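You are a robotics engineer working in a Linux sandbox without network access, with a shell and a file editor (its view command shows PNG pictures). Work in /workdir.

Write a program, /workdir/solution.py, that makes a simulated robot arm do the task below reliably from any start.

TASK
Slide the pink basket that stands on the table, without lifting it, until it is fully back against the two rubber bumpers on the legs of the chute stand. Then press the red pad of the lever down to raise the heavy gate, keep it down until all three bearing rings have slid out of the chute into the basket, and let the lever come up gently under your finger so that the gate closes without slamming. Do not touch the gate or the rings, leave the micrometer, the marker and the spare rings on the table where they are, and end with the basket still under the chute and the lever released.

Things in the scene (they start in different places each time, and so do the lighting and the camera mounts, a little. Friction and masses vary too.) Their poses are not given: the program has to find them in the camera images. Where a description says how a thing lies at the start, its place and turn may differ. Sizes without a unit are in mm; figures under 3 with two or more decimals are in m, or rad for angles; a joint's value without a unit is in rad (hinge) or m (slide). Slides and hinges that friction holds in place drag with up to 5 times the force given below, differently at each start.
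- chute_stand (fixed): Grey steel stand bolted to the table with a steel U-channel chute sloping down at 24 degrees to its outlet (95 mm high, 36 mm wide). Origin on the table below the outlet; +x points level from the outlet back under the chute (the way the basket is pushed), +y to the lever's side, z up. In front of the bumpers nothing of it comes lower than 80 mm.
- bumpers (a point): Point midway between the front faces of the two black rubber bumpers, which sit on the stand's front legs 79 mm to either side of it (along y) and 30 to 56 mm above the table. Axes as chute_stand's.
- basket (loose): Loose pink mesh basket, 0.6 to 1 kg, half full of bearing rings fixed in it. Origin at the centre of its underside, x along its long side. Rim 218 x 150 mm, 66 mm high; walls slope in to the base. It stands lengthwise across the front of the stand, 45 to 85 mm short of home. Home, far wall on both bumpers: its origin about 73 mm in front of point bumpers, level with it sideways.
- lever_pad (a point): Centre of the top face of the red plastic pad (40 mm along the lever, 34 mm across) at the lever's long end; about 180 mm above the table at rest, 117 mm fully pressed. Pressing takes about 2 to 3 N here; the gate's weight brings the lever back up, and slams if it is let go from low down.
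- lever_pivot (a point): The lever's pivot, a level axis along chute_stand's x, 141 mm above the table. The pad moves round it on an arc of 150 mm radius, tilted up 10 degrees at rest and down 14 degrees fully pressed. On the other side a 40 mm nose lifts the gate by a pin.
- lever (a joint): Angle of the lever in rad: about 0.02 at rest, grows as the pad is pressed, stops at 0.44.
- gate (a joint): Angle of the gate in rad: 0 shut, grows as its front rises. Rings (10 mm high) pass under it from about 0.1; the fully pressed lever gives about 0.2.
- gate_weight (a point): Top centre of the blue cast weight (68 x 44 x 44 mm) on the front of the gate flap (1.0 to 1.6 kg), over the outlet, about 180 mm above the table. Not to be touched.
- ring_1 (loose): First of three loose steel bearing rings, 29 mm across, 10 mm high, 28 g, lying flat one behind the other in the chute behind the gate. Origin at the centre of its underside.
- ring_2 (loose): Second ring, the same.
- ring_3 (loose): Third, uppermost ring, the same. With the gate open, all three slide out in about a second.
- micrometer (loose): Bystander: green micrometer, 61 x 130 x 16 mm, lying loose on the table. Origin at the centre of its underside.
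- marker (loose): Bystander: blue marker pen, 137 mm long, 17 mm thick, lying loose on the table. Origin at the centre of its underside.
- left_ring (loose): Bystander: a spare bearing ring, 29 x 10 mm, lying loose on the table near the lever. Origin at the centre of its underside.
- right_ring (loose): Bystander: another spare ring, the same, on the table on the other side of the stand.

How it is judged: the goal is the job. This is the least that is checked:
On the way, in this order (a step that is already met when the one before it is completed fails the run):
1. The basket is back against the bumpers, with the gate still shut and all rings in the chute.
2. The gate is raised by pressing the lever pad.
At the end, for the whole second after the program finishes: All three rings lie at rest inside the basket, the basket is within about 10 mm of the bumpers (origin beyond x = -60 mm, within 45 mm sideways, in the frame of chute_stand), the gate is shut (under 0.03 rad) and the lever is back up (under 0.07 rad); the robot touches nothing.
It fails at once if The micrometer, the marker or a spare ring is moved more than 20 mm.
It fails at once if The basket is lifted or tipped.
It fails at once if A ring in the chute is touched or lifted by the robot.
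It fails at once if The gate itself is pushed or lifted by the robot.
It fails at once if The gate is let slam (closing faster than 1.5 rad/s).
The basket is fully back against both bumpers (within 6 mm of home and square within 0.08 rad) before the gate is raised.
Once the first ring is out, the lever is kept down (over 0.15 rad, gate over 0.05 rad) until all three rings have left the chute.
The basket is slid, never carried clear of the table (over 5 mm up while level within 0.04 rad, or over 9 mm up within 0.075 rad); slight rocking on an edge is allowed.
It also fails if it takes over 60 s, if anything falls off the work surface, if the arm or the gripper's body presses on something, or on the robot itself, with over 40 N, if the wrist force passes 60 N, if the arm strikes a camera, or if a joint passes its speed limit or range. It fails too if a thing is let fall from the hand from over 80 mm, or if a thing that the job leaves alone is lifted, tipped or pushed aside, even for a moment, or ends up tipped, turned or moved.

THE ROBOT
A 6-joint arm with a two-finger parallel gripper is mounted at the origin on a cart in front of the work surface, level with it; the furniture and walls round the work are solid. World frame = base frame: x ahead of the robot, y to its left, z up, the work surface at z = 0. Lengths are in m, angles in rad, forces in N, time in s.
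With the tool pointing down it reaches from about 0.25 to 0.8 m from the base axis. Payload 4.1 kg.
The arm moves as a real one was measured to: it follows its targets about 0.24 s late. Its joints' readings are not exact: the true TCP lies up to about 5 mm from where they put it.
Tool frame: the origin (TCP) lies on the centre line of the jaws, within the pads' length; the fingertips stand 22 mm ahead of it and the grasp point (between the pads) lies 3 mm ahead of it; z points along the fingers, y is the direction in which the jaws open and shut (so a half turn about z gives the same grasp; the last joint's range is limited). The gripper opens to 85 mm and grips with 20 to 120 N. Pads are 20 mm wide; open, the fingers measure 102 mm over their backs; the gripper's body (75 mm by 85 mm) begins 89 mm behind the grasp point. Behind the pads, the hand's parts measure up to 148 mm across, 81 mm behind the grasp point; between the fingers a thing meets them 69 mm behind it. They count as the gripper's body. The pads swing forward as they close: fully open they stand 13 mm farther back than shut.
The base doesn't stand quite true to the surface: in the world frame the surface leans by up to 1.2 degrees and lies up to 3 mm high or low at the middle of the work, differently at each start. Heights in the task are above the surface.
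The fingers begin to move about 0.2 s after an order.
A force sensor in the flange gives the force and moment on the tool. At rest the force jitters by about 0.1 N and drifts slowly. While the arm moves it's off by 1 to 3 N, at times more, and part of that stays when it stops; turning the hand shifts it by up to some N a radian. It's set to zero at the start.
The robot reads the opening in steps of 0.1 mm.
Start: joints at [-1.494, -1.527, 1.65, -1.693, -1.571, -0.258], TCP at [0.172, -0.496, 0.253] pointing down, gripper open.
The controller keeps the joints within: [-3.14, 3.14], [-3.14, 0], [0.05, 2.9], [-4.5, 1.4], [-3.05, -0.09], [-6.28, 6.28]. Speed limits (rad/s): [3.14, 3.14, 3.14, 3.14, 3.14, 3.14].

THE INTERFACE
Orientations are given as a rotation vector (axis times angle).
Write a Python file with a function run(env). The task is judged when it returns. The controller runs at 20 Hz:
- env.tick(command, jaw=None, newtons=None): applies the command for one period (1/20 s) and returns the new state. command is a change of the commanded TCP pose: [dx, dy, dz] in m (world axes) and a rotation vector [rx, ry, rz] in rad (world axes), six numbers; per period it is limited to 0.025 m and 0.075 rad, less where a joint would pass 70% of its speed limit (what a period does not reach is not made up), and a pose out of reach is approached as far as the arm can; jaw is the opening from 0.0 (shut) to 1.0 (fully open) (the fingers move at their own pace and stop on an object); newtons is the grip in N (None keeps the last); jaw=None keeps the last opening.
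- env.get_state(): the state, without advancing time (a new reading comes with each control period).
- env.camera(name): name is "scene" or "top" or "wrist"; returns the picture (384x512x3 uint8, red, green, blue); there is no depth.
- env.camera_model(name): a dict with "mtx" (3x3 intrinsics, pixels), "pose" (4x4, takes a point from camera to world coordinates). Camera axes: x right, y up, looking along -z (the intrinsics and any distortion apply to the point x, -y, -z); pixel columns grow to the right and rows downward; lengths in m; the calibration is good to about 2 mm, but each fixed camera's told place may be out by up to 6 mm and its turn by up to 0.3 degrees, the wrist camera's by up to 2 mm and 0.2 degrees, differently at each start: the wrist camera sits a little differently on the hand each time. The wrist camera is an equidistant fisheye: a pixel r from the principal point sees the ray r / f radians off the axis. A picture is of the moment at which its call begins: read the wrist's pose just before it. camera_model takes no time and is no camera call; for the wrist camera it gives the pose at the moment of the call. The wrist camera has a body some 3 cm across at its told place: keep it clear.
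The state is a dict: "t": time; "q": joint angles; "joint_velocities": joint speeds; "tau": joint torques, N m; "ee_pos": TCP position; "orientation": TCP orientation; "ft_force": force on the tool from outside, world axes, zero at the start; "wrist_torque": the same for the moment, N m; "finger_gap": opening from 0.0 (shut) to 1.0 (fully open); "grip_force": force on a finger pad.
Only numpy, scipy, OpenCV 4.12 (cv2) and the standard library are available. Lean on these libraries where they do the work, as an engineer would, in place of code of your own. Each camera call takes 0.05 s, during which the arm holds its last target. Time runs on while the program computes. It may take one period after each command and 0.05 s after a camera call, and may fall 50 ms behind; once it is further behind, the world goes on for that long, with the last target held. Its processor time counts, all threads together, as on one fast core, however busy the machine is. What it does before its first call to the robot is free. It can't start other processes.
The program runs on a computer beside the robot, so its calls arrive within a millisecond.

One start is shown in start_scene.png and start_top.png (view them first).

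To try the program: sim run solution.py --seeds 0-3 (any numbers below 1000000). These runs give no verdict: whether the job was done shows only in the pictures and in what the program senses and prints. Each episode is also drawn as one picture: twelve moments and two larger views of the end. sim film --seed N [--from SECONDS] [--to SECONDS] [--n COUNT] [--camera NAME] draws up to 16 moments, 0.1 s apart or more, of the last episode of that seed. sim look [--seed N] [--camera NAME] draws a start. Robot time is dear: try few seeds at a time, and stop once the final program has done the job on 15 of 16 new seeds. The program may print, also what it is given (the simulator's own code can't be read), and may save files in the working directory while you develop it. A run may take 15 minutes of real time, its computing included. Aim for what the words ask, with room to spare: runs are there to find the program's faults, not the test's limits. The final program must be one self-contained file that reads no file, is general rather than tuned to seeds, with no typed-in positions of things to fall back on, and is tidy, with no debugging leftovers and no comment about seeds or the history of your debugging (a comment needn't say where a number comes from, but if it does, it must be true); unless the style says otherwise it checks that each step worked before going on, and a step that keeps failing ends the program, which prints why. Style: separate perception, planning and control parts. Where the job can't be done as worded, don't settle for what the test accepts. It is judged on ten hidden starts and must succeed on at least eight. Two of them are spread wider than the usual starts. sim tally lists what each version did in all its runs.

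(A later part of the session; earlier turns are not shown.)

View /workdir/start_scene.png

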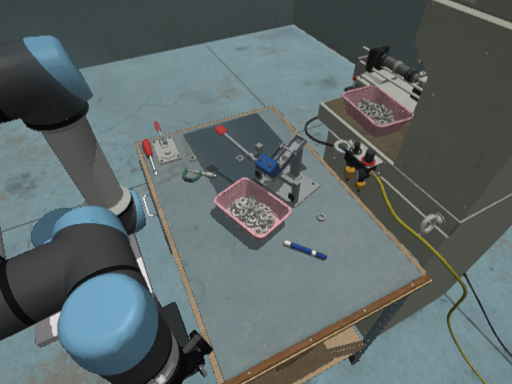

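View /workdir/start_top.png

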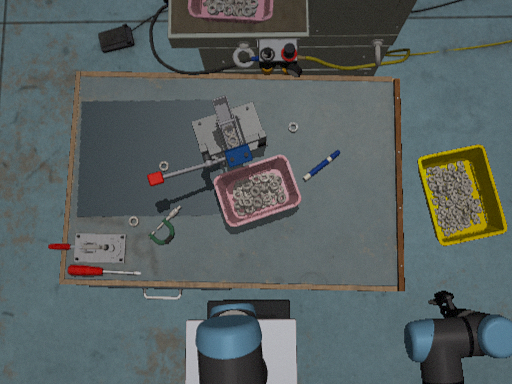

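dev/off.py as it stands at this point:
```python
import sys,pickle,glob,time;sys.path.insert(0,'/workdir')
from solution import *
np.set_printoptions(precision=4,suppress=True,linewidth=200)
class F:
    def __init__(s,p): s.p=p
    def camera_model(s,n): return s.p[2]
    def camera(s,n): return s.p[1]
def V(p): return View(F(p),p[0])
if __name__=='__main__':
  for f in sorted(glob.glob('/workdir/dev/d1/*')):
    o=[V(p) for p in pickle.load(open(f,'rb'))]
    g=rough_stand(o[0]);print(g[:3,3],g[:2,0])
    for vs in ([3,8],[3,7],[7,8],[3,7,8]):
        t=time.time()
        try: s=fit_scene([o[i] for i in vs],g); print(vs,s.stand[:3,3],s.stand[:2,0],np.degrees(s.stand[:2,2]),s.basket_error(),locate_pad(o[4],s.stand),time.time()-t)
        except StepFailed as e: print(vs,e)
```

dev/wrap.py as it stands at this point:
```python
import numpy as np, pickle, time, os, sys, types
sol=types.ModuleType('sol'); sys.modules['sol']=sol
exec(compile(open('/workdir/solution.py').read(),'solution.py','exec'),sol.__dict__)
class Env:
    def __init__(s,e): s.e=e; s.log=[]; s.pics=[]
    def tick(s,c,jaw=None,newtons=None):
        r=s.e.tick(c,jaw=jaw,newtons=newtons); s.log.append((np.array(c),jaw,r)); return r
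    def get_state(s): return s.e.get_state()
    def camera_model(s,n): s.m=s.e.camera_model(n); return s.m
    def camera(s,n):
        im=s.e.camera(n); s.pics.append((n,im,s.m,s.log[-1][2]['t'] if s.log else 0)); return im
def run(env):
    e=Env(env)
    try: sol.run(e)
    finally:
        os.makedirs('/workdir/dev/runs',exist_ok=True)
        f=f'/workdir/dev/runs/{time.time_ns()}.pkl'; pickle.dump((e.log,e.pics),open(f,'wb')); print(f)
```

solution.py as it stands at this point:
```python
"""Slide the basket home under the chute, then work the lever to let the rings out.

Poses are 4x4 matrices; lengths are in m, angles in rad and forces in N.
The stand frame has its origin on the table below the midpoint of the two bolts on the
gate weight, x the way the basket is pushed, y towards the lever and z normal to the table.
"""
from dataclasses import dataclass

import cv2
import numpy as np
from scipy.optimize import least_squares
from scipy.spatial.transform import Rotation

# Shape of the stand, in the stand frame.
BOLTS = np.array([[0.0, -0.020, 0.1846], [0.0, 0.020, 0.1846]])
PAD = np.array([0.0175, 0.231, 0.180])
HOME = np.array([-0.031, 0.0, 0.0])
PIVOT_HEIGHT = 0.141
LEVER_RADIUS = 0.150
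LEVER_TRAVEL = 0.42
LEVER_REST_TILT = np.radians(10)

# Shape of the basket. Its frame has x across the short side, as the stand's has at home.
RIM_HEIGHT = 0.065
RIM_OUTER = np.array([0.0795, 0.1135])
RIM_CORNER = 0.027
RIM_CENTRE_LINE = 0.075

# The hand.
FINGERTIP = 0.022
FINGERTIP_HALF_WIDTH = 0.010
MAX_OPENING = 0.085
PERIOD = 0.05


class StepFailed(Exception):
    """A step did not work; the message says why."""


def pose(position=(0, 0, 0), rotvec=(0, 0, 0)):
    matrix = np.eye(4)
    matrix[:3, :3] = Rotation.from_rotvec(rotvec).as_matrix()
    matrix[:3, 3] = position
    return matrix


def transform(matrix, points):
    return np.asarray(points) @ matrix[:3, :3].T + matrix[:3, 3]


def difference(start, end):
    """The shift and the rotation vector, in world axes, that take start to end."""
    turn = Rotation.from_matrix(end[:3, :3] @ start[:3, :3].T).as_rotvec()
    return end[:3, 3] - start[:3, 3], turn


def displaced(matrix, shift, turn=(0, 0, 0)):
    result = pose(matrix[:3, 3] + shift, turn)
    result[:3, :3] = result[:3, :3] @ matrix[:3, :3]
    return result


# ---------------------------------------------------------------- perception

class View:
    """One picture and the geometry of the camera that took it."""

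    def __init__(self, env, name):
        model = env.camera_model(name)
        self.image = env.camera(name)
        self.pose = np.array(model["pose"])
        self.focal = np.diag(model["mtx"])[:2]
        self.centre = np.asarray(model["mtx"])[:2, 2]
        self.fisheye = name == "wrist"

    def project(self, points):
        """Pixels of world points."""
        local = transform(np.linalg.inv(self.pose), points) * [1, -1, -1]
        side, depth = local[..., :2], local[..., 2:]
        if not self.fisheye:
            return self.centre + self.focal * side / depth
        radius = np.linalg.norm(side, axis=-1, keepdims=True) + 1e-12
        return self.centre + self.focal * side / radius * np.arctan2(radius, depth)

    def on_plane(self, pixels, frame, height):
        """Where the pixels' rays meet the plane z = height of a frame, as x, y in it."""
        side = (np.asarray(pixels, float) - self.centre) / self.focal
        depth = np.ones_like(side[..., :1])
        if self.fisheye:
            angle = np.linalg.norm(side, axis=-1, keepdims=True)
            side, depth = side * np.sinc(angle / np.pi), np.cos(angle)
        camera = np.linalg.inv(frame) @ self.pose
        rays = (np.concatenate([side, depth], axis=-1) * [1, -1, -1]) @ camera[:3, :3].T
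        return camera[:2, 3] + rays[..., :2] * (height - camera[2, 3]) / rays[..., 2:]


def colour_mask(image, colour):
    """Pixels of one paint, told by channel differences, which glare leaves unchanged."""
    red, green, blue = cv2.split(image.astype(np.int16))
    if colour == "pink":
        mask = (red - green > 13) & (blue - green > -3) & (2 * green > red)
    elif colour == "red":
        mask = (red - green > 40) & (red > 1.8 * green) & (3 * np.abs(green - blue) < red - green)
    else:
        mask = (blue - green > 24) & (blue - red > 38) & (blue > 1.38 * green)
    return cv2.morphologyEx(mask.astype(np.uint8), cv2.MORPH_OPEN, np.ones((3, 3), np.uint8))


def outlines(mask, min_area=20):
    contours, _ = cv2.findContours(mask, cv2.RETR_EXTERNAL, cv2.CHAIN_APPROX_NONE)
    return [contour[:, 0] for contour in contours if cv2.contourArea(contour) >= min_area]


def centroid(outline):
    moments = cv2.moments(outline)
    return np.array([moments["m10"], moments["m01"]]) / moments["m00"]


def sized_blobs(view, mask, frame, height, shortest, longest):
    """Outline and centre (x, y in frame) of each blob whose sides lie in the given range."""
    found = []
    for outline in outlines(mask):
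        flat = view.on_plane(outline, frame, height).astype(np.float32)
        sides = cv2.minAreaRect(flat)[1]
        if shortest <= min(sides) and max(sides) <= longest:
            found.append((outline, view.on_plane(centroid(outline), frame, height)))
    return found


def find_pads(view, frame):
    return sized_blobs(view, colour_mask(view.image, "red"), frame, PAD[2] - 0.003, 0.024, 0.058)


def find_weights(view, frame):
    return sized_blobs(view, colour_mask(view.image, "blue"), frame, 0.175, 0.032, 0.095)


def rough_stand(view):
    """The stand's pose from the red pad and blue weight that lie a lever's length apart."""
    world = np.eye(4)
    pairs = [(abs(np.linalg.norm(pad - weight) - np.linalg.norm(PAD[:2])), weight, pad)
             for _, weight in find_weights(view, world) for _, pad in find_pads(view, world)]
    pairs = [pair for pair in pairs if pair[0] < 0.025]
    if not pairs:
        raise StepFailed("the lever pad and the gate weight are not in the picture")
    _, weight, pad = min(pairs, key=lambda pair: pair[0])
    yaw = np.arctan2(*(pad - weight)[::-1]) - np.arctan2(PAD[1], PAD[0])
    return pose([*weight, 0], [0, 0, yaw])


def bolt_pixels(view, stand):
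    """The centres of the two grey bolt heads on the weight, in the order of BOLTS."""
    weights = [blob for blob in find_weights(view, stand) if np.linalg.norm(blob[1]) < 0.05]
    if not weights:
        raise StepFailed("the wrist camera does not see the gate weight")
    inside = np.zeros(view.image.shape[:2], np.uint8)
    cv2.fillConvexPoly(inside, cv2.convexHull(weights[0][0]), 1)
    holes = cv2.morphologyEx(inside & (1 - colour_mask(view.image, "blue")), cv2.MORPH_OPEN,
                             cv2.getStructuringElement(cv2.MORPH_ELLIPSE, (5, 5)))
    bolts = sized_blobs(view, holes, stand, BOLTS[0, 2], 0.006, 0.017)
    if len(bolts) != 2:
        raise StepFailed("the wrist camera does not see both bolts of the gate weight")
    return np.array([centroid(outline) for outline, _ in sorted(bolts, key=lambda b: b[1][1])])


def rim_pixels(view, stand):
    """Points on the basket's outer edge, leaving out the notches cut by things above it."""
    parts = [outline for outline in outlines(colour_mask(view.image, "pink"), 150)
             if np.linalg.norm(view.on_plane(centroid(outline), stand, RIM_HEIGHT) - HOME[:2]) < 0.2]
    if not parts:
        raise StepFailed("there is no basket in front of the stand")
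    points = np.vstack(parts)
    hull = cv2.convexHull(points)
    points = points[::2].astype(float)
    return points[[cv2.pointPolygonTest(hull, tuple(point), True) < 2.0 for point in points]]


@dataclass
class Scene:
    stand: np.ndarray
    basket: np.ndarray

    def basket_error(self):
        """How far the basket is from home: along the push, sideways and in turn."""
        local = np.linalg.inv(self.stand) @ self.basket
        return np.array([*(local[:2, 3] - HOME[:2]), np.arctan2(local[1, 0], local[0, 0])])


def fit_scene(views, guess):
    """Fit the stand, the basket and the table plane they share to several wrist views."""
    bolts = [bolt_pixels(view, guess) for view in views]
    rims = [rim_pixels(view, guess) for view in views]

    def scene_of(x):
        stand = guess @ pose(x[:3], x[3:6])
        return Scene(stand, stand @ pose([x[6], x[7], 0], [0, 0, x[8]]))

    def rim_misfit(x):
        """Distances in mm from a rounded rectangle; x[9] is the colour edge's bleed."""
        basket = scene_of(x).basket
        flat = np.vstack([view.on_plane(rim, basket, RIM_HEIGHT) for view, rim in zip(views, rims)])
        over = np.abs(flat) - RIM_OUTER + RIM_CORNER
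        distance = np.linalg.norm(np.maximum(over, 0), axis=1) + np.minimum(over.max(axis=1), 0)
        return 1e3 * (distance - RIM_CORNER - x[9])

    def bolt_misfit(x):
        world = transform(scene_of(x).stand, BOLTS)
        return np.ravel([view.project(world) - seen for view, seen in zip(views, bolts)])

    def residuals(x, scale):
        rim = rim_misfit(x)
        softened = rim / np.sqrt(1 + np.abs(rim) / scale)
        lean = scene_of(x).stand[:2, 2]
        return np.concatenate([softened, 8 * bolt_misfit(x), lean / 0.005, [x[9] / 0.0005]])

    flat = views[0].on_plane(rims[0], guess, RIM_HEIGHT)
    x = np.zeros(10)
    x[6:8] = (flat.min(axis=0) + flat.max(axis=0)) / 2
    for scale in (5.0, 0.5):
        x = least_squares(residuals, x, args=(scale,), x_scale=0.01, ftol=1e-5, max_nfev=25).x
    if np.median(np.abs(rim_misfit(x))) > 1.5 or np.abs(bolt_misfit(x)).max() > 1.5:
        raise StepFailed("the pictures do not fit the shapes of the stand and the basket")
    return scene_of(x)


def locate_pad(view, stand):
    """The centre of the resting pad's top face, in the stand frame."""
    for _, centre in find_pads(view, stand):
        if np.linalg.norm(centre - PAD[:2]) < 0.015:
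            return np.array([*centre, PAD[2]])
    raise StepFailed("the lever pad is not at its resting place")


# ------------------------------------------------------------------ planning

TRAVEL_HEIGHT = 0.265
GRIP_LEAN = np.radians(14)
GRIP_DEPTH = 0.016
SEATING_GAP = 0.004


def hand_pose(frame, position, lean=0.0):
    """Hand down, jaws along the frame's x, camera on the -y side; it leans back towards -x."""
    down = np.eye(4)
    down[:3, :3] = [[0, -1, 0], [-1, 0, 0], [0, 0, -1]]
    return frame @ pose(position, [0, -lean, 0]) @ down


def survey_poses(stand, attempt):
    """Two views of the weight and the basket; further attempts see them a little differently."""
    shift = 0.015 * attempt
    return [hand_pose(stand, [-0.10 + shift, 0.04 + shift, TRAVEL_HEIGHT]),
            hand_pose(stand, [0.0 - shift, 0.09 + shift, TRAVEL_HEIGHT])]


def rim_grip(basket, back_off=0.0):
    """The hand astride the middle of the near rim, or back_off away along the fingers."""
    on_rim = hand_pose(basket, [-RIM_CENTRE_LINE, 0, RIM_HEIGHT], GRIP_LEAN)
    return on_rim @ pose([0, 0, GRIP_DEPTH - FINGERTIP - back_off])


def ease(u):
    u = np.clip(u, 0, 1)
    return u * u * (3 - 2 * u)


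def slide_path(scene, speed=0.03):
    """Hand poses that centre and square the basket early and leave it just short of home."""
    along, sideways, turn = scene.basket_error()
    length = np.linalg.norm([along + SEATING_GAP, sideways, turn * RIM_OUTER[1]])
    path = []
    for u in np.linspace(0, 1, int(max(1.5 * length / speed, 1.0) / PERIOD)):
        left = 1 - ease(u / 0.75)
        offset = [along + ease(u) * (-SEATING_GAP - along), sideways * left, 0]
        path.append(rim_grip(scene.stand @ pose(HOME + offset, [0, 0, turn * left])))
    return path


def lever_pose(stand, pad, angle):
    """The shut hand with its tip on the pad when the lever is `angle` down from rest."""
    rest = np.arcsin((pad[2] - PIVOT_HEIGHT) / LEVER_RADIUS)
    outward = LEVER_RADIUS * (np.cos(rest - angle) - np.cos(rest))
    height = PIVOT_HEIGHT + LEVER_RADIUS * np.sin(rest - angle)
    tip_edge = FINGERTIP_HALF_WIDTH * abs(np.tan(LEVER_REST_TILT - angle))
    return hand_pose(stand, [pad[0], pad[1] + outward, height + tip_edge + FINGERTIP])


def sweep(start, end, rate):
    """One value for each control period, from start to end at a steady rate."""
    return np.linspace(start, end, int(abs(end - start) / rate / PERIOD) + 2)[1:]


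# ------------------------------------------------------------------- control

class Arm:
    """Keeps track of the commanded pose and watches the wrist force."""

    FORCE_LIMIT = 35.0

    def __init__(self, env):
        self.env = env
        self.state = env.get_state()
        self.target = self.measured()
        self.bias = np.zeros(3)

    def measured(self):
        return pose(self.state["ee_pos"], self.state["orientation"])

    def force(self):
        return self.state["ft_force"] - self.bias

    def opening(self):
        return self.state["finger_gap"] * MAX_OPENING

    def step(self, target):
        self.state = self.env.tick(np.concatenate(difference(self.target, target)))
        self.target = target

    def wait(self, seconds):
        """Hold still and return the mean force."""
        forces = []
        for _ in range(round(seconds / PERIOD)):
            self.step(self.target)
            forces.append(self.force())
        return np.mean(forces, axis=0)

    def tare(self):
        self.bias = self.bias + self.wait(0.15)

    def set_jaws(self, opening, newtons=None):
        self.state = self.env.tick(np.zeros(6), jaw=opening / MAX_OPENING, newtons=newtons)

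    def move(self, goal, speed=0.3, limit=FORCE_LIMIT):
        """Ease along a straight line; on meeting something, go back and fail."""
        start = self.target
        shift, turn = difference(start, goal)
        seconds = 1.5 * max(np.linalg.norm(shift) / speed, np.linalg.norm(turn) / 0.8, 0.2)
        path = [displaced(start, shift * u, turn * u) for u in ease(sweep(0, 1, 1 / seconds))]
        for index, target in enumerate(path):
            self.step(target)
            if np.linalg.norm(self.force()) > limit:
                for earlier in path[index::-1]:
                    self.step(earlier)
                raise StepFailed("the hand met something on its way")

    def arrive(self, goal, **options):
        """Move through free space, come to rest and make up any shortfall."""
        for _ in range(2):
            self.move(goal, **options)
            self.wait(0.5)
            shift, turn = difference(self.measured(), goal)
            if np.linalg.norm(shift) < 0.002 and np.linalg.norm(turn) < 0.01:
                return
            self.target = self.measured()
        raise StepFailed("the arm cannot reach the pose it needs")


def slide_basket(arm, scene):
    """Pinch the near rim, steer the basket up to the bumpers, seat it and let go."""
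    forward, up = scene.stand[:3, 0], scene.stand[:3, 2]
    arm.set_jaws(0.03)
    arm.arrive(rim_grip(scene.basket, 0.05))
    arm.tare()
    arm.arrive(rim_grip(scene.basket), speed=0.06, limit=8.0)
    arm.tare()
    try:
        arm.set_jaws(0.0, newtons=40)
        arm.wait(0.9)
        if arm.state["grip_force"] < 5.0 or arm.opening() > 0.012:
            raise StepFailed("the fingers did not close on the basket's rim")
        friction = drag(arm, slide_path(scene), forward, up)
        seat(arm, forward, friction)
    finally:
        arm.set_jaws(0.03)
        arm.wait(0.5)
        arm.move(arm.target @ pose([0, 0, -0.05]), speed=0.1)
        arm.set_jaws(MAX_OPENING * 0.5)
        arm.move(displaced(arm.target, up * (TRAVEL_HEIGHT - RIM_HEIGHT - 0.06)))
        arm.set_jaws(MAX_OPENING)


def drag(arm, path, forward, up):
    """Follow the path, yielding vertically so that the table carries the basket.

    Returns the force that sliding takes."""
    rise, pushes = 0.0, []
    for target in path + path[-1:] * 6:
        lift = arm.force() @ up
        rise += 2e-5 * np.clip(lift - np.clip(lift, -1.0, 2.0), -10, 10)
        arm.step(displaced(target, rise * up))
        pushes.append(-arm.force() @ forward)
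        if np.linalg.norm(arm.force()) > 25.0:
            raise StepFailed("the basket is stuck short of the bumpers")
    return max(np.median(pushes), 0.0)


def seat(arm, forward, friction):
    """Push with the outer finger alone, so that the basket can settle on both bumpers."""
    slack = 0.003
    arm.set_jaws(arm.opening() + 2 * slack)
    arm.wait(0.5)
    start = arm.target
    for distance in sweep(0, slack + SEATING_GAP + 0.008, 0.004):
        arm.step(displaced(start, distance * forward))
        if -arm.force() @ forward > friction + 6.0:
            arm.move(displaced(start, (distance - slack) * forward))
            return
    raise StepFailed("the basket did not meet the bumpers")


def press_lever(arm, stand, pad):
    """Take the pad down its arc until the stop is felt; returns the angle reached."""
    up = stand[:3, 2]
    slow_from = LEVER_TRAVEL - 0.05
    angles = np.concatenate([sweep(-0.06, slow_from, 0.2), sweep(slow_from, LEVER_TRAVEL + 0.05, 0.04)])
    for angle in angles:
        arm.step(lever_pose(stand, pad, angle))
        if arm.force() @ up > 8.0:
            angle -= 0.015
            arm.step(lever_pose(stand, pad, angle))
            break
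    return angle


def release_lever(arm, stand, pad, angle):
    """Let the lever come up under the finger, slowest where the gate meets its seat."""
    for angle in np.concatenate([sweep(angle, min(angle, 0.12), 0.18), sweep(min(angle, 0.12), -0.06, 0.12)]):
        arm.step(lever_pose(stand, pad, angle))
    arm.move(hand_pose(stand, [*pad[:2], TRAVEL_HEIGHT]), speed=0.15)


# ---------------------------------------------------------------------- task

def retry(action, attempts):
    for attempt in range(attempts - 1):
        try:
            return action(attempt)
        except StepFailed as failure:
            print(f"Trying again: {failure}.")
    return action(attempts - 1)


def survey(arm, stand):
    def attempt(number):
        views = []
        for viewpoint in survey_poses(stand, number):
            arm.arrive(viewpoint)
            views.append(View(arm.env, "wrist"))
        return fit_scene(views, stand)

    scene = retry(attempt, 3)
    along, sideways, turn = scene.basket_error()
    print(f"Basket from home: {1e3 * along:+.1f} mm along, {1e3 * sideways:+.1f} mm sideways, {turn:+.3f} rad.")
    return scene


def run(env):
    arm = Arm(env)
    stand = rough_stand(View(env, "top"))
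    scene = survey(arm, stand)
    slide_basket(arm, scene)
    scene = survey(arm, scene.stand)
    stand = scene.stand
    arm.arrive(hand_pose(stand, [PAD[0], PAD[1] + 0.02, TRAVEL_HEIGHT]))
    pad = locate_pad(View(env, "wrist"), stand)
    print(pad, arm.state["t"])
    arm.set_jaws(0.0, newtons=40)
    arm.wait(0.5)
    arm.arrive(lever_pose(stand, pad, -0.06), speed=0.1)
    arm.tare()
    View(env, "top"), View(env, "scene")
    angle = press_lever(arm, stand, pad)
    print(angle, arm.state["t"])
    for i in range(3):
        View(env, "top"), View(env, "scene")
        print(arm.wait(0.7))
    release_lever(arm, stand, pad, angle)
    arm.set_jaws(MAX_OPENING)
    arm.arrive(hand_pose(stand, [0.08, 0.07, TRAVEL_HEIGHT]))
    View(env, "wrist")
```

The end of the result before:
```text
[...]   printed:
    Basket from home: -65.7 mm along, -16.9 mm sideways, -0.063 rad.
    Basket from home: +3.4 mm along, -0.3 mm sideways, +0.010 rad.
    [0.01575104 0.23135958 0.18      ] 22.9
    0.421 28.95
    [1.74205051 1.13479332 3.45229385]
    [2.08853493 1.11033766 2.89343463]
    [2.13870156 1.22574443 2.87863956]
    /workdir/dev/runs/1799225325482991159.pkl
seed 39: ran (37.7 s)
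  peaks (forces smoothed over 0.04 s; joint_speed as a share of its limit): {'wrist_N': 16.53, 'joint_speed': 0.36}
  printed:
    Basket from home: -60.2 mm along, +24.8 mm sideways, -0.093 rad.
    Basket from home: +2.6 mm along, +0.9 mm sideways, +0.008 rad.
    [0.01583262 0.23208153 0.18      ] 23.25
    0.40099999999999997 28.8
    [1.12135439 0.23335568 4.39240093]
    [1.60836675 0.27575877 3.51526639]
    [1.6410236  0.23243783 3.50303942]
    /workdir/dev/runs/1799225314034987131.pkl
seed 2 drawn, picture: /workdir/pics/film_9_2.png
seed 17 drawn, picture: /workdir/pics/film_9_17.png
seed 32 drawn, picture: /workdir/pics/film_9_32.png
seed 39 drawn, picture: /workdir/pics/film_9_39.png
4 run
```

```bash
cd /workdir; cat > dev/an.py <<'E'
from off import *
np.set_printoptions(precision=1)
rows=[]
for f in sorted(glob.glob('/workdir/dev/runs/*'))[1:]:
    L,P=pickle.load(open(f,'rb'))
    o=[V(p) for p in P];g=rough_stand(o[0]);a=fit_scene(o[1:3],g);b=fit_scene(o[3:5],a.stand)
    print(f[-14:],'stand',a.stand[:3,3]*1e3,b.stand[:3,3]*1e3,'lean',np.degrees(a.stand[:2,2]),np.degrees(b.stand[:2,2]),'err',a.basket_error()*1e3,b.basket_error()*1e3)
    T=np.array([s['t'] for _,_,s in L]);F_=np.array([s['ft_force'] for _,_,s in L]);E=np.array([s['ee_pos'] for _,_,s in L]);G=np.array([s['grip_force'] for _,_,s in L])
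    i0=np.argmax(G>5)+5;m=(T<P[3][3]);i1=np.argmax(np.linalg.norm(F_,axis=1)*m)
    print('   hand move',(E[i1]-E[i0])@a.stand[:3,:3]*1e3,'vision',(b.basket[:3,3]-a.basket[:3,3])@a.stand[:3,:3]*1e3,'Fpeak',F_[i1],'grip',G[i0],L[i0][2]['finger_gap']*85)
    s=b.stand
    def crop(p):
        c=V(p).project(transform(s,[.06,0,.13])).astype(int);r=28 if p[0]!='wrist' else 95
        return cv2.resize(p[1][max(c[1]-r,0):c[1]+r,max(c[0]-r,0):c[0]+r,::-1],(224,224),interpolation=cv2.INTER_CUBIC)
    rows.append(np.hstack([crop(P[i]) for i in (6,8,10,7,11,4,14)]))
cv2.imwrite('/tmp/a.png',np.vstack(rows))
E
python3 dev/an.py
```

View /tmp/a.png

```text
4737017733.pkl stand [528.8   5.    0. ] [529.4   4.5  -0.6] lean [ 0.3 -0.2] [0.1 0. ] err [-77.8  -5.  -55.9] [-0.2  0.4  0.3]
   hand move [82.1  0.7 -0.8] vision [78.   4.7 -0.7] Fpeak [-14.5  -3.2   9.2] grip 21.485492158681154 0.5374707259953161
4034987131.pkl stand [631.6  -3.3   3.9] [631.2  -4.9   3.5] lean [-0.4 -0.8] [-0.3 -0.3] err [-60.2  24.8 -92.8] [2.6 0.9 8. ]
   hand move [ 68.  -31.7   0.4] vision [ 62.4 -25.3  -0.3] Fpeak [-13.8   1.3  10. ] grip 20.831131506711245 0.5374707259953161
7224760803.pkl stand [604.4 -20.3  -0.3] [604.4 -20.5  -0.4] lean [ 0.1 -0.5] [ 0.1 -0.4] err [-46.9  10.5 -81.6] [ 1.8  0.6 -0.2]
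   hand move [ 54.6 -16.5   0.2] vision [ 48.7 -10.1  -0.1] Fpeak [-13.5   1.5  10. ] grip 21.478191800415516 0.5374707259953161
8912938020.pkl stand [ 636.2 -102.7    2.4] [ 635.9 -103.1    1.9] lean [-0.1 -0.4] [-0.  -0.2] err [-60.8   6.6 -73.9] [2.  0.3 3.9]
   hand move [ 67.7 -12.4   0.1] vision [62.5 -6.8 -0.4] Fpeak [-13.2   0.9  10.8] grip 20.45852294191718 0.5374707259953161
5482991159.pkl stand [561.9 -48.9   2.3] [561.2 -49.9   2.3] lean [-0.2 -0.2] [-0.   0.1] err [-65.7 -16.9 -63.4] [ 3.4 -0.3  9.6]
   hand move [72.6 11.8  0.2] vision [68.3 15.7  0.1] Fpeak [-14.3  -1.7   7.9] grip 20.725330039858818 0.5374707259953161
```

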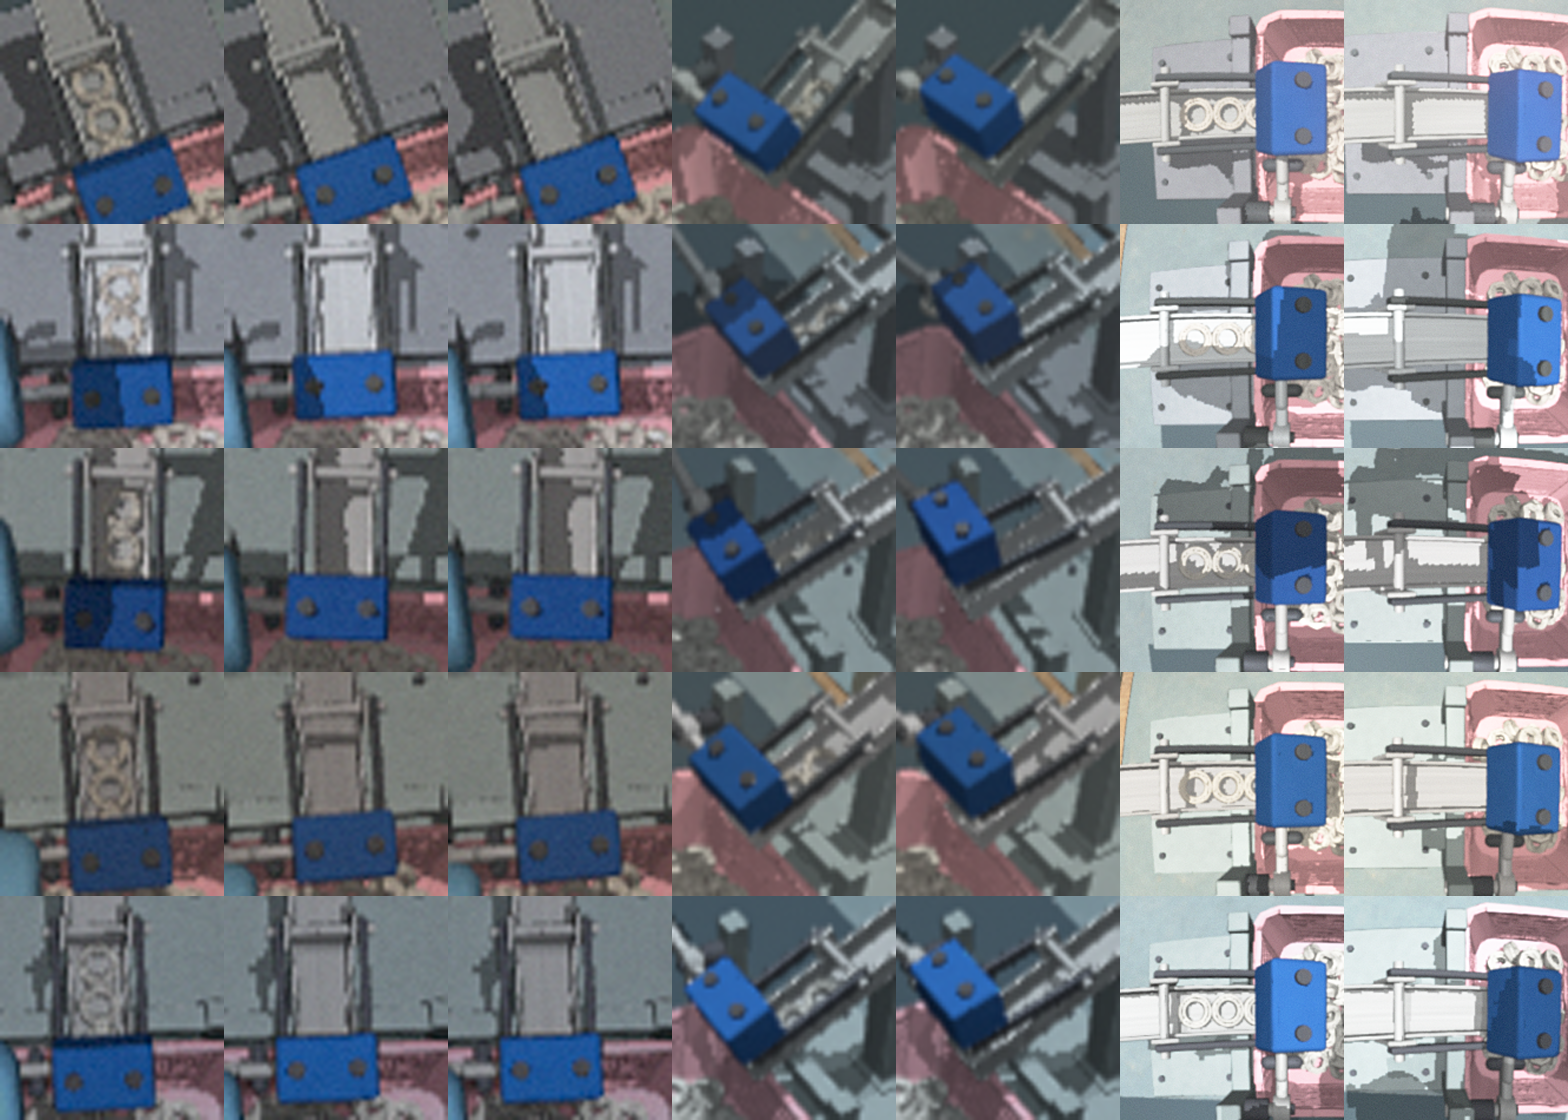

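```bash
cd /workdir; cat > dev/an2.py <<'E'
from off import *
np.set_printoptions(precision=1)
WC=np.array([0.008,0,0.163])
def blob(view,stand,colour,pt):
    e=view.project(transform(stand,pt));c=[centroid(o) for o in outlines(colour_mask(view.image,colour),30)]
    return min(c,key=lambda q:np.linalg.norm(q-e)),e
def strip(view,stand,shift=0,x0=.02,x1=.12,w=.02):
    x,y=np.meshgrid(np.arange(x0,x1,.001),np.arange(-w,w+1e-6,.001))
    z=.095+.010+(x-.021)*np.tan(np.radians(24))
    px=(view.project(transform(stand,np.dstack([x,y,z])))+shift).astype(np.float32)
    return cv2.remap(view.image,px,None,cv2.INTER_LINEAR)
rows=[]
for f in sorted(glob.glob('/workdir/dev/runs/*'))[1:]:
    L,P=pickle.load(open(f,'rb'))
    o=[V(p) for p in P];g=rough_stand(o[0]);a=fit_scene(o[1:3],g);s=fit_scene(o[3:5],a.stand).stand
    c,e=blob(o[6],s,'blue',WC);sh=c-e
    c0,e=blob(o[7],s,'blue',WC);c1,_=blob(o[11],s,'blue',WC);c2,_=blob(o[13],s,'blue',WC);J=(o[7].project(transform(s,WC+[0,0,.001]))-e)
    print(sh,c0-e,'lift',(c1-c0)@J/(J@J),(c2-c0)@J/(J@J))
    S=[strip(o[i],s,sh) for i in (6,10)]+[strip(o[i],s) for i in (4,14)]
    rows.append(cv2.resize(np.hstack(S)[...,::-1],None,fx=4,fy=4,interpolation=cv2.INTER_CUBIC))
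cv2.imwrite('/tmp/a.png',np.vstack(rows))
E
python3 dev/an2.py
```

View /tmp/a.png

```text
[-1.8  1.4] [2.3 0.7] lift 17.991752560736103 17.957424245045985
[ 1.1 -1.7] [ 2.8 -2.1] lift 21.745454742863064 21.741537988606122
[ 2.3 -2.7] [0.8 0.5] lift 21.006479679360883 21.068558058349293
[-0.5  2. ] [ 1.2 -0.4] lift 20.42399356262863 20.37928220464381
[-3.4 -0.8] [0.6 1.3] lift 18.45045522306204 18.595934895304104
```

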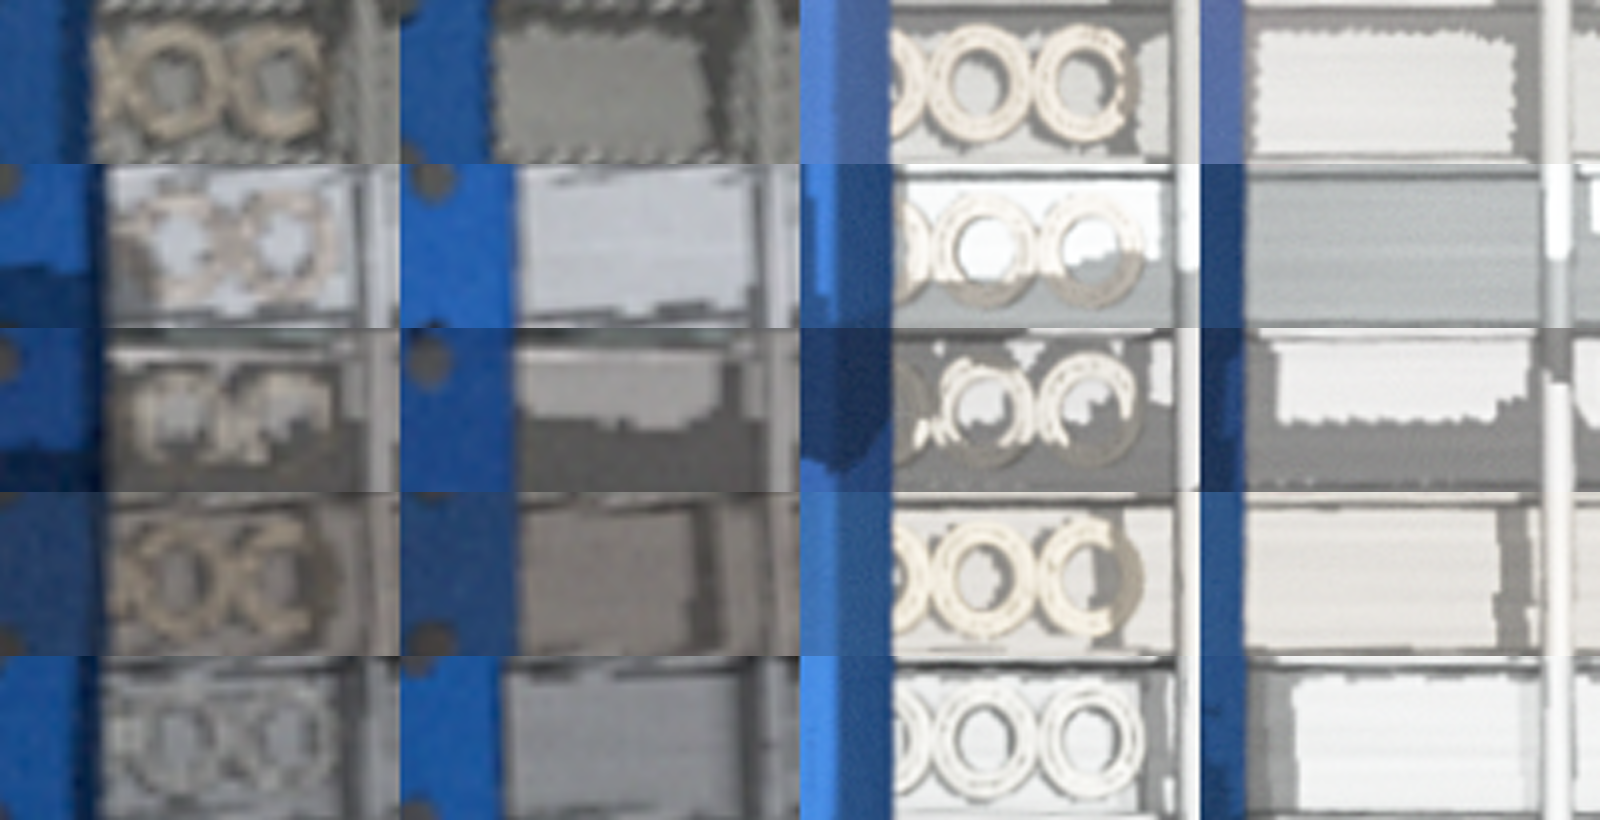

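```bash
cd /workdir; python3 - <<'E'
s=open('solution.py').read()
s=s.replace("HOME = np.array([-0.031, 0.0, 0.0])","""WEIGHT = np.array([0.008, 0.0, 0.163])
HOME = np.array([-0.029, 0.0, 0.0])
LOWEST_RING = np.array([0.038, 0.0, 0.1125])
CHUTE_SLOPE = np.radians(24)""")
s=s.replace("SEATING_GAP = 0.004","SEATING_GAP = 0.005")
s=s.replace('''    raise StepFailed("the lever pad is not at its resting place")

''','''    raise StepFailed("the lever pad is not at its resting place")


def blob_offset(view, stand, colour, point):
    """Pixels from where a painted part of the stand should appear to where it does."""
    expected = view.project(transform(stand, point))
    offsets = [centroid(outline) - expected for outline in outlines(colour_mask(view.image, colour), 30)]
    offsets = [offset for offset in offsets if np.linalg.norm(offset) < 15]
    if not offsets:
        raise StepFailed(f"the stand's {colour} part is hidden from a fixed camera")
    return min(offsets, key=np.linalg.norm)


def rise_between(before, after, stand, colour, point):
    """How far a painted part has risen between two pictures of the slanting scene camera."""
    low, high = before.project(transform(stand, [point, point + [0, 0, 0.01]]))
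    moved = blob_offset(after, stand, colour, point) - blob_offset(before, stand, colour, point)
    return 0.01 * moved @ (high - low) / np.sum((high - low) ** 2)


def ring_evidence(view, stand, offset=(0, 0)):
    """How well edges line up in circles of a ring's size anywhere along the chute, up to 1.

    Only the edges' directions count, so neither a ring's colour nor a shadow matters."""
    along, across = np.meshgrid(np.arange(-20, 81), np.arange(-20, 21))
    chute = stand @ pose(LOWEST_RING, [0, -CHUTE_SLOPE, 0])
    grid = transform(chute, 1e-3 * np.dstack([along, across, np.zeros_like(along)]))
    pixels = (view.project(grid) + offset).astype(np.float32)
    strip = cv2.remap(view.image.astype(np.float32), pixels, None, cv2.INTER_CUBIC)
    down, right = np.gradient(cv2.GaussianBlur(strip, (0, 0), 1.0), axis=(0, 1))
    edges = np.mean((right + 1j * down) ** 2, axis=2)
    edges /= np.abs(edges) + 1.0
    radial = np.add.outer(1j * np.arange(-15, 16), np.arange(-15, 16))
    template = np.exp(2j * np.angle(radial)) * ((np.abs(radial) > 5) & (np.abs(radial) < 15))
    match = correlate(edges, template, mode="valid").real / np.count_nonzero(template)
    return match.max()


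def chute_is_empty(view, stand):
    offset = (0, 0) if view.fisheye else blob_offset(view, stand, "blue", WEIGHT)
    return ring_evidence(view, stand, offset) < 0.25

''')
s=s.replace("from scipy.spatial","from scipy.signal import correlate\nfrom scipy.spatial")
open('solution.py','w').write(s)
E
cat > dev/an3.py <<'E'
from off import *
np.set_printoptions(precision=2)
for f in sorted(glob.glob('/workdir/dev/runs/*'))[1:6]:
    L,P=pickle.load(open(f,'rb'))
    o=[V(p) for p in P];g=rough_stand(o[0]);a=fit_scene(o[1:3],g);s=fit_scene(o[3:5],a.stand).stand
    t=time.time()
    print('top',np.array([ring_evidence(o[i],s,blob_offset(o[i],s,'blue',WEIGHT)) for i in (0,6,8,10,12)]),'wrist',np.array([ring_evidence(o[i],s) for i in (1,2,3,4,14)]),time.time()-t)
    try: print(blob_offset(o[7],s,'red',PAD))
    except StepFailed as e: print(e)
E
python3 dev/an3.py
```

```text
top [0.53 0.54 0.22 0.25 0.23] wrist [0.59 0.57 0.53 0.57 0.28] 0.014963150024414062
[1.16 1.92]
top [0.32 0.28 0.25 0.24 0.25] wrist [0.47 0.51 0.44 0.42 0.29] 0.015797853469848633
[2.5  1.25]
top [0.27 0.4  0.21 0.28 0.23] wrist [0.46 0.44 0.46 0.41 0.29] 0.012901067733764648
[-0.43  0.96]
top [0.31 0.31 0.32 0.26 0.3 ] wrist [0.54 0.58 0.51 0.54 0.26] 0.012092351913452148
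[-0.65  0.91]
top [0.33 0.36 0.25 0.27 0.24] wrist [0.45 0.45 0.47 0.45 0.3 ] 0.012616157531738281
[-0.78  3.34]
```

```bash
cd /workdir; python3 - <<'E'
s=open('solution.py').read()
a=s.index('def ring_evidence');b=s.index('def chute_is_empty')
s=s[:a]+'''def ring_evidence(view, stand, offset=(0, 0)):
    """How well edges line up in circles of a ring's size anywhere along the chute, up to 1.

    Only the directions of slanting edges count: the chute's walls and bar, and their
    shadows, run along or across it, and a ring's colour does not matter."""
    along, across = np.meshgrid(np.arange(-20, 76), np.arange(-18, 19))
    chute = stand @ pose(LOWEST_RING, [0, -CHUTE_SLOPE, 0])
    grid = transform(chute, 1e-3 * np.dstack([along, across, np.zeros_like(along)]))
    pixels = (view.project(grid) + offset).astype(np.float32)
    strip = cv2.remap(view.image.astype(np.float32), pixels, None, cv2.INTER_CUBIC)
    dy, dx = np.gradient(cv2.GaussianBlur(strip, (0, 0), 1.0), axis=(0, 1))
    slant = np.mean(2 * dx * dy, axis=2) / (np.mean(dx ** 2 + dy ** 2, axis=2) + 1.0)
    y, x = np.mgrid[-15:16, -15:16]
    radius = np.hypot(x, y)
    template = np.sin(2 * np.arctan2(y, x)) * ((radius > 5) & (radius < 15))
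    return correlate(slant, template, mode="valid").max() / np.sum(template ** 2)


'''+s[b:]
open('solution.py','w').write(s)
E
python3 dev/an3.py
```

```text
top [0.51 0.5  0.1  0.1  0.08] wrist [0.61 0.59 0.55 0.61 0.1 ] 0.014868497848510742
[1.16 1.92]
top [0.23 0.23 0.17 0.15 0.13] wrist [0.51 0.47 0.45 0.46 0.04] 0.011199235916137695
[2.5  1.25]
top [0.26 0.36 0.21 0.17 0.15] wrist [0.51 0.46 0.48 0.43 0.08] 0.011401653289794922
[-0.43  0.96]
top [0.32 0.35 0.14 0.11 0.1 ] wrist [0.5  0.69 0.5  0.64 0.08] 0.011463165283203125
[-0.65  0.91]
top [0.33 0.34 0.1  0.1  0.07] wrist [0.43 0.5  0.45 0.49 0.11] 0.011494874954223633
[-0.78  3.34]
```

```bash
cd /workdir; python3 - <<'E'
s=open('solution.py').read()
a=s.index('def chute_is_empty');b=s.index('# ------------------------------------------------------------------ planning')
s=s[:a].rstrip()+"\n\n\n"+s[b:]
s=s.replace("def ring_evidence(view, stand, offset=(0, 0)):","def ring_evidence(view, stand):")
s=s.replace("    pixels = (view.project(grid) + offset)","""    offset = 0 if view.fisheye else blob_offset(view, stand, "blue", WEIGHT)
    pixels = (view.project(grid) + offset)""")
s=s.replace('''    return [hand_pose(stand, [-0.10 + shift, 0.04 + shift, TRAVEL_HEIGHT]),
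            hand_pose(stand, [0.0 - shift, 0.09 + shift, TRAVEL_HEIGHT])]
''','''    return [hand_pose(stand, [-shift, 0.09 + shift, TRAVEL_HEIGHT]),
            hand_pose(stand, [-0.10 - shift, 0.04 + shift, TRAVEL_HEIGHT])]


def pad_viewpoint(stand):
    return hand_pose(stand, [PAD[0], PAD[1] + 0.02, TRAVEL_HEIGHT])


def chute_viewpoint(stand):
    """A view from behind the weight, which hides the lowest ring from above."""
    return hand_pose(stand, [0.06, 0.07, TRAVEL_HEIGHT])


def is_home(scene):
    return np.all(np.abs(scene.basket_error()) < HOME_TOLERANCE)
''')
s=s.replace("SEATING_GAP = 0.005\n","""SEATING_GAP = 0.005
HOME_TOLERANCE = np.array([0.005, 0.0035, 0.035])
LEVER_CLEAR = -0.06
""")
a=s.index('def sweep');b=s.index('# ------------------------------------------------------------------- control')
s=s[:a]+'''def sweep(start, end, rate):
    """One value for each control period, from start to end at a steady rate."""
    return np.linspace(start, end, int(abs(end - start) / rate / PERIOD) + 2)[1:]


def pressing_angles():
    """Down briskly, then slowly to beyond where the stop should be."""
    near_stop = LEVER_TRAVEL - 0.065
    return np.concatenate([sweep(LEVER_CLEAR, near_stop, 0.2),
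                           sweep(near_stop, LEVER_TRAVEL + 0.05, 0.04)])


def releasing_angles(start):
    """Up until the finger is clear, slowest where the gate meets its seat."""
    near_seat = min(start, 0.12)
    return np.concatenate([sweep(start, near_seat, 0.18), sweep(near_seat, LEVER_CLEAR, 0.12)])


'''+s[b:]
a=s.index('def slide_basket')
s=s[:a]+'''def slide_basket(arm, scene):
    """Pinch the near rim, steer the basket up to the bumpers, seat it and let go."""
    forward, up = scene.stand[:3, 0], scene.stand[:3, 2]
    above = rim_grip(scene.basket, 0.05)
    arm.set_jaws(0.03)
    try:
        arm.arrive(above)
        arm.tare()
        arm.arrive(rim_grip(scene.basket), speed=0.06, limit=8.0)
        arm.tare()
        arm.set_jaws(0.0, newtons=40)
        arm.wait(0.7)
        if arm.state["grip_force"] < 5.0 or arm.opening() > 0.012:
            raise StepFailed("the fingers did not close on the basket's rim")
        friction = drag(arm, slide_path(scene), forward, up)
        seat(arm, forward, friction)
    finally:
        arm.set_jaws(0.03)
        arm.wait(0.5)
        arm.move(arm.target @ pose([0, 0, -0.05]), speed=0.1)
        height = (arm.target[:3, 3] - scene.stand[:3, 3]) @ up
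        arm.move(displaced(arm.target, (TRAVEL_HEIGHT - height) * up))
        arm.set_jaws(MAX_OPENING)


def drag(arm, path, forward, up):
    """Follow the path, yielding vertically so that the table carries the basket.

    Stops early if the basket resists. Returns the force that sliding takes."""
    rise, pushes = 0.0, []
    for target in path + path[-1:] * 6:
        lift = arm.force() @ up
        rise += 2e-5 * np.clip(lift - np.clip(lift, -1.0, 2.0), -10, 10)
        arm.step(displaced(target, rise * up))
        pushes.append(-arm.force() @ forward)
        if np.linalg.norm(arm.force()) > 22.0:
            arm.step(arm.measured())
            break
    return max(np.median(pushes), 0.0)


def seat(arm, forward, friction):
    """Push with the outer finger alone, so that the basket can settle on both bumpers."""
    slack = 0.003
    arm.set_jaws(arm.opening() + 2 * slack)
    arm.wait(0.3)
    start = arm.target
    for distance in sweep(0, slack + SEATING_GAP + 0.008, 0.004):
        arm.step(displaced(start, distance * forward))
        if -arm.force() @ forward > friction + 6.0:
            arm.move(displaced(start, (distance - slack) * forward))
            return
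    raise StepFailed("the basket did not meet the bumpers")


def press_lever(arm, stand, pad):
    """Take the pad down its arc until the stop is felt; returns the angle it is held at."""
    for angle in pressing_angles():
        arm.step(lever_pose(stand, pad, angle))
        if arm.force() @ stand[:3, 2] > 9.0:
            angle -= 0.015
            arm.step(lever_pose(stand, pad, angle))
            break
    return angle


def release_lever(arm, stand, pad, held_at):
    """Let the lever come up under the finger."""
    for angle in releasing_angles(held_at):
        arm.step(lever_pose(stand, pad, angle))
    arm.wait(0.3)


# ---------------------------------------------------------------------- task

SHORTEST_HOLD = 2.5
LONGEST_HOLD = 6.0
LAST_TIME_FOR_RETRY = 40.0


def retry(action, attempts, arm):
    """Call action(attempt) until it works, or the attempts or the time run out."""
    for attempt in range(attempts):
        try:
            return action(attempt)
        except StepFailed as failure:
            if attempt == attempts - 1 or arm.state["t"] > LAST_TIME_FOR_RETRY:
                raise
            print(f"Trying again: {failure}.")


def survey(arm, stand):
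    """Measure the stand and the basket with the wrist camera."""
    def look(attempt):
        views = []
        for viewpoint in survey_poses(stand, attempt):
            arm.arrive(viewpoint)
            views.append(View(arm.env, "wrist"))
        return fit_scene(views, stand)

    scene = retry(look, 3, arm)
    along, sideways, turn = scene.basket_error()
    print(f"Basket from home: {1e3 * along:+.1f} mm along, "
          f"{1e3 * sideways:+.1f} mm sideways, {turn:+.3f} rad.")
    return scene


def bring_basket_home(arm, stand):
    """Slide the basket until it is both felt and seen to be home; returns the stand's pose."""
    scene = survey(arm, stand)

    def slide(_):
        nonlocal scene
        try:
            slide_basket(arm, scene)
        finally:
            scene = survey(arm, scene.stand)
        if not is_home(scene):
            raise StepFailed("the basket is not home")

    retry(slide, 3, arm)
    return scene.stand


def hold_for_rings(arm, stand, full_chute):
    """Wait well past the time the rings need, and longer while the chute still looks full."""
    deadline = arm.state["t"] + LONGEST_HOLD
    arm.wait(SHORTEST_HOLD)
    while arm.state["t"] < deadline:
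        try:
            if ring_evidence(View(arm.env, "top"), stand) < 0.7 * ring_evidence(full_chute, stand):
                return
        except StepFailed:
            pass  # With the arm in the top camera's way, the longest hold applies.
        arm.wait(0.25)


def work_lever(arm, stand):
    """Raise the gate, let the rings out and shut it gently; checks the gate both ways."""
    env = arm.env
    arm.arrive(pad_viewpoint(stand))
    pad = locate_pad(View(env, "wrist"), stand)
    arm.set_jaws(0.0)
    arm.wait(0.3)
    arm.arrive(lever_pose(stand, pad, LEVER_CLEAR), speed=0.1)
    arm.tare()
    at_rest, full_chute = View(env, "scene"), View(env, "top")

    held_at = press_lever(arm, stand, pad)
    hold_for_rings(arm, stand, full_chute)
    pressed = View(env, "scene")
    release_lever(arm, stand, pad, held_at)
    released = View(env, "scene")
    arm.move(pad_viewpoint(stand), speed=0.15)
    arm.set_jaws(MAX_OPENING)

    opened = rise_between(at_rest, pressed, stand, "blue", WEIGHT)
    ajar = rise_between(at_rest, released, stand, "blue", WEIGHT)
    pad_low = -rise_between(at_rest, released, stand, "red", PAD)
    print(f"Lever held {held_at:.2f} rad down; the gate rose {1e3 * opened:.1f} mm. Released, the "
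          f"gate is {1e3 * ajar:+.1f} mm and the pad {-1e3 * pad_low:+.1f} mm from rest.")
    if opened < 0.012:
        raise StepFailed("the gate did not open far enough")
    if ajar > 0.0025 or pad_low > 0.006:
        raise StepFailed("the gate or the lever did not come back")


def empty_chute(arm, stand):
    """Work the lever until the wrist camera sees no ring in the chute."""
    def release_rings(_):
        work_lever(arm, stand)
        arm.arrive(chute_viewpoint(stand))
        if ring_evidence(View(arm.env, "wrist"), stand) > 0.27:
            raise StepFailed("a ring is still in the chute")

    retry(release_rings, 2, arm)


def run(env):
    arm = Arm(env)
    try:
        stand = retry(lambda _: rough_stand(View(env, "top")), 3, arm)
        stand = bring_basket_home(arm, stand)
        empty_chute(arm, stand)
    except StepFailed as failure:
        print(f"Stopped: {failure}.")
        return
    print("Done: the basket is home, the chute is empty and the gate is shut.")
'''
s=s.replace("    above = rim_grip(scene.basket, 0.05)\n","").replace("arm.arrive(above)","arm.arrive(rim_grip(scene.basket, 0.05))")
s=s.replace('''    if np.median(np.abs(rim''','''    if np.median(np.abs(rim''')
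open('solution.py','w').write(s)
E
sim run dev/wrap.py --seeds 100-103
```

```text
seed 100: ran (37.4 s)
  peaks (forces smoothed over 0.04 s; joint_speed as a share of its limit): {'wrist_N': 14.74, 'joint_speed': 0.33}
  printed:
    Basket from home: -49.5 mm along, +0.8 mm sideways, -0.003 rad.
    Basket from home: -1.8 mm along, -0.4 mm sideways, -0.002 rad.
    Lever held 0.43 rad down; the gate rose 20.2 mm. Released, the gate is -0.1 mm and the pad +0.0 mm from rest.
    Done: the basket is home, the chute is empty and the gate is shut.
    /workdir/dev/runs/1799225643778891742.pkl
seed 101: ran (39.2 s)
  peaks (forces smoothed over 0.04 s; joint_speed as a share of its limit): {'wrist_N': 16.91, 'joint_speed': 0.31}
  printed:
    Basket from home: -68.4 mm along, -8.4 mm sideways, -0.040 rad.
    Basket from home: +1.4 mm along, +0.2 mm sideways, -0.002 rad.
    Lever held 0.44 rad down; the gate rose 20.3 mm. Released, the gate is -0.2 mm and the pad +0.0 mm from rest.
    Done: the basket is home, the chute is empty and the gate is shut.
    /workdir/dev/runs/1799225636663495263.pkl
seed 102: ran (37.3 s)
  peaks (forces smoothed over 0.04 s; joint_speed as a share of its limit): {'wrist_N': 13.39, 'joint_speed': 0.3}
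  printed:
    Basket from home: -51.6 mm along, -15.0 mm sideways, +0.054 rad.
    Basket from home: -0.8 mm along, -0.5 mm sideways, +0.002 rad.
    Lever held 0.40 rad down; the gate rose 17.7 mm. Released, the gate is -0.1 mm and the pad -0.4 mm from rest.
    Done: the basket is home, the chute is empty and the gate is shut.
    /workdir/dev/runs/1799225634621033602.pkl
seed 103: ran (39.1 s)
  peaks (forces smoothed over 0.04 s; joint_speed as a share of its limit): {'wrist_N': 13.78, 'joint_speed': 0.28}
  printed:
    Basket from home: -73.3 mm along, -22.1 mm sideways, +0.035 rad.
    Basket from home: +0.7 mm along, -0.4 mm sideways, +0.001 rad.
    Lever held 0.42 rad down; the gate rose 20.8 mm. Released, the gate is +0.9 mm and the pad -0.5 mm from rest.
    Done: the basket is home, the chute is empty and the gate is shut.
    /workdir/dev/runs/1799225640871828903.pkl
seed 100 drawn, picture: /workdir/pics/film_13_100.png
seed 101 drawn, picture: /workdir/pics/film_13_101.png
seed 102 drawn, picture: /workdir/pics/film_13_102.png
seed 103 drawn, picture: /workdir/pics/film_13_103.png
4 run
```

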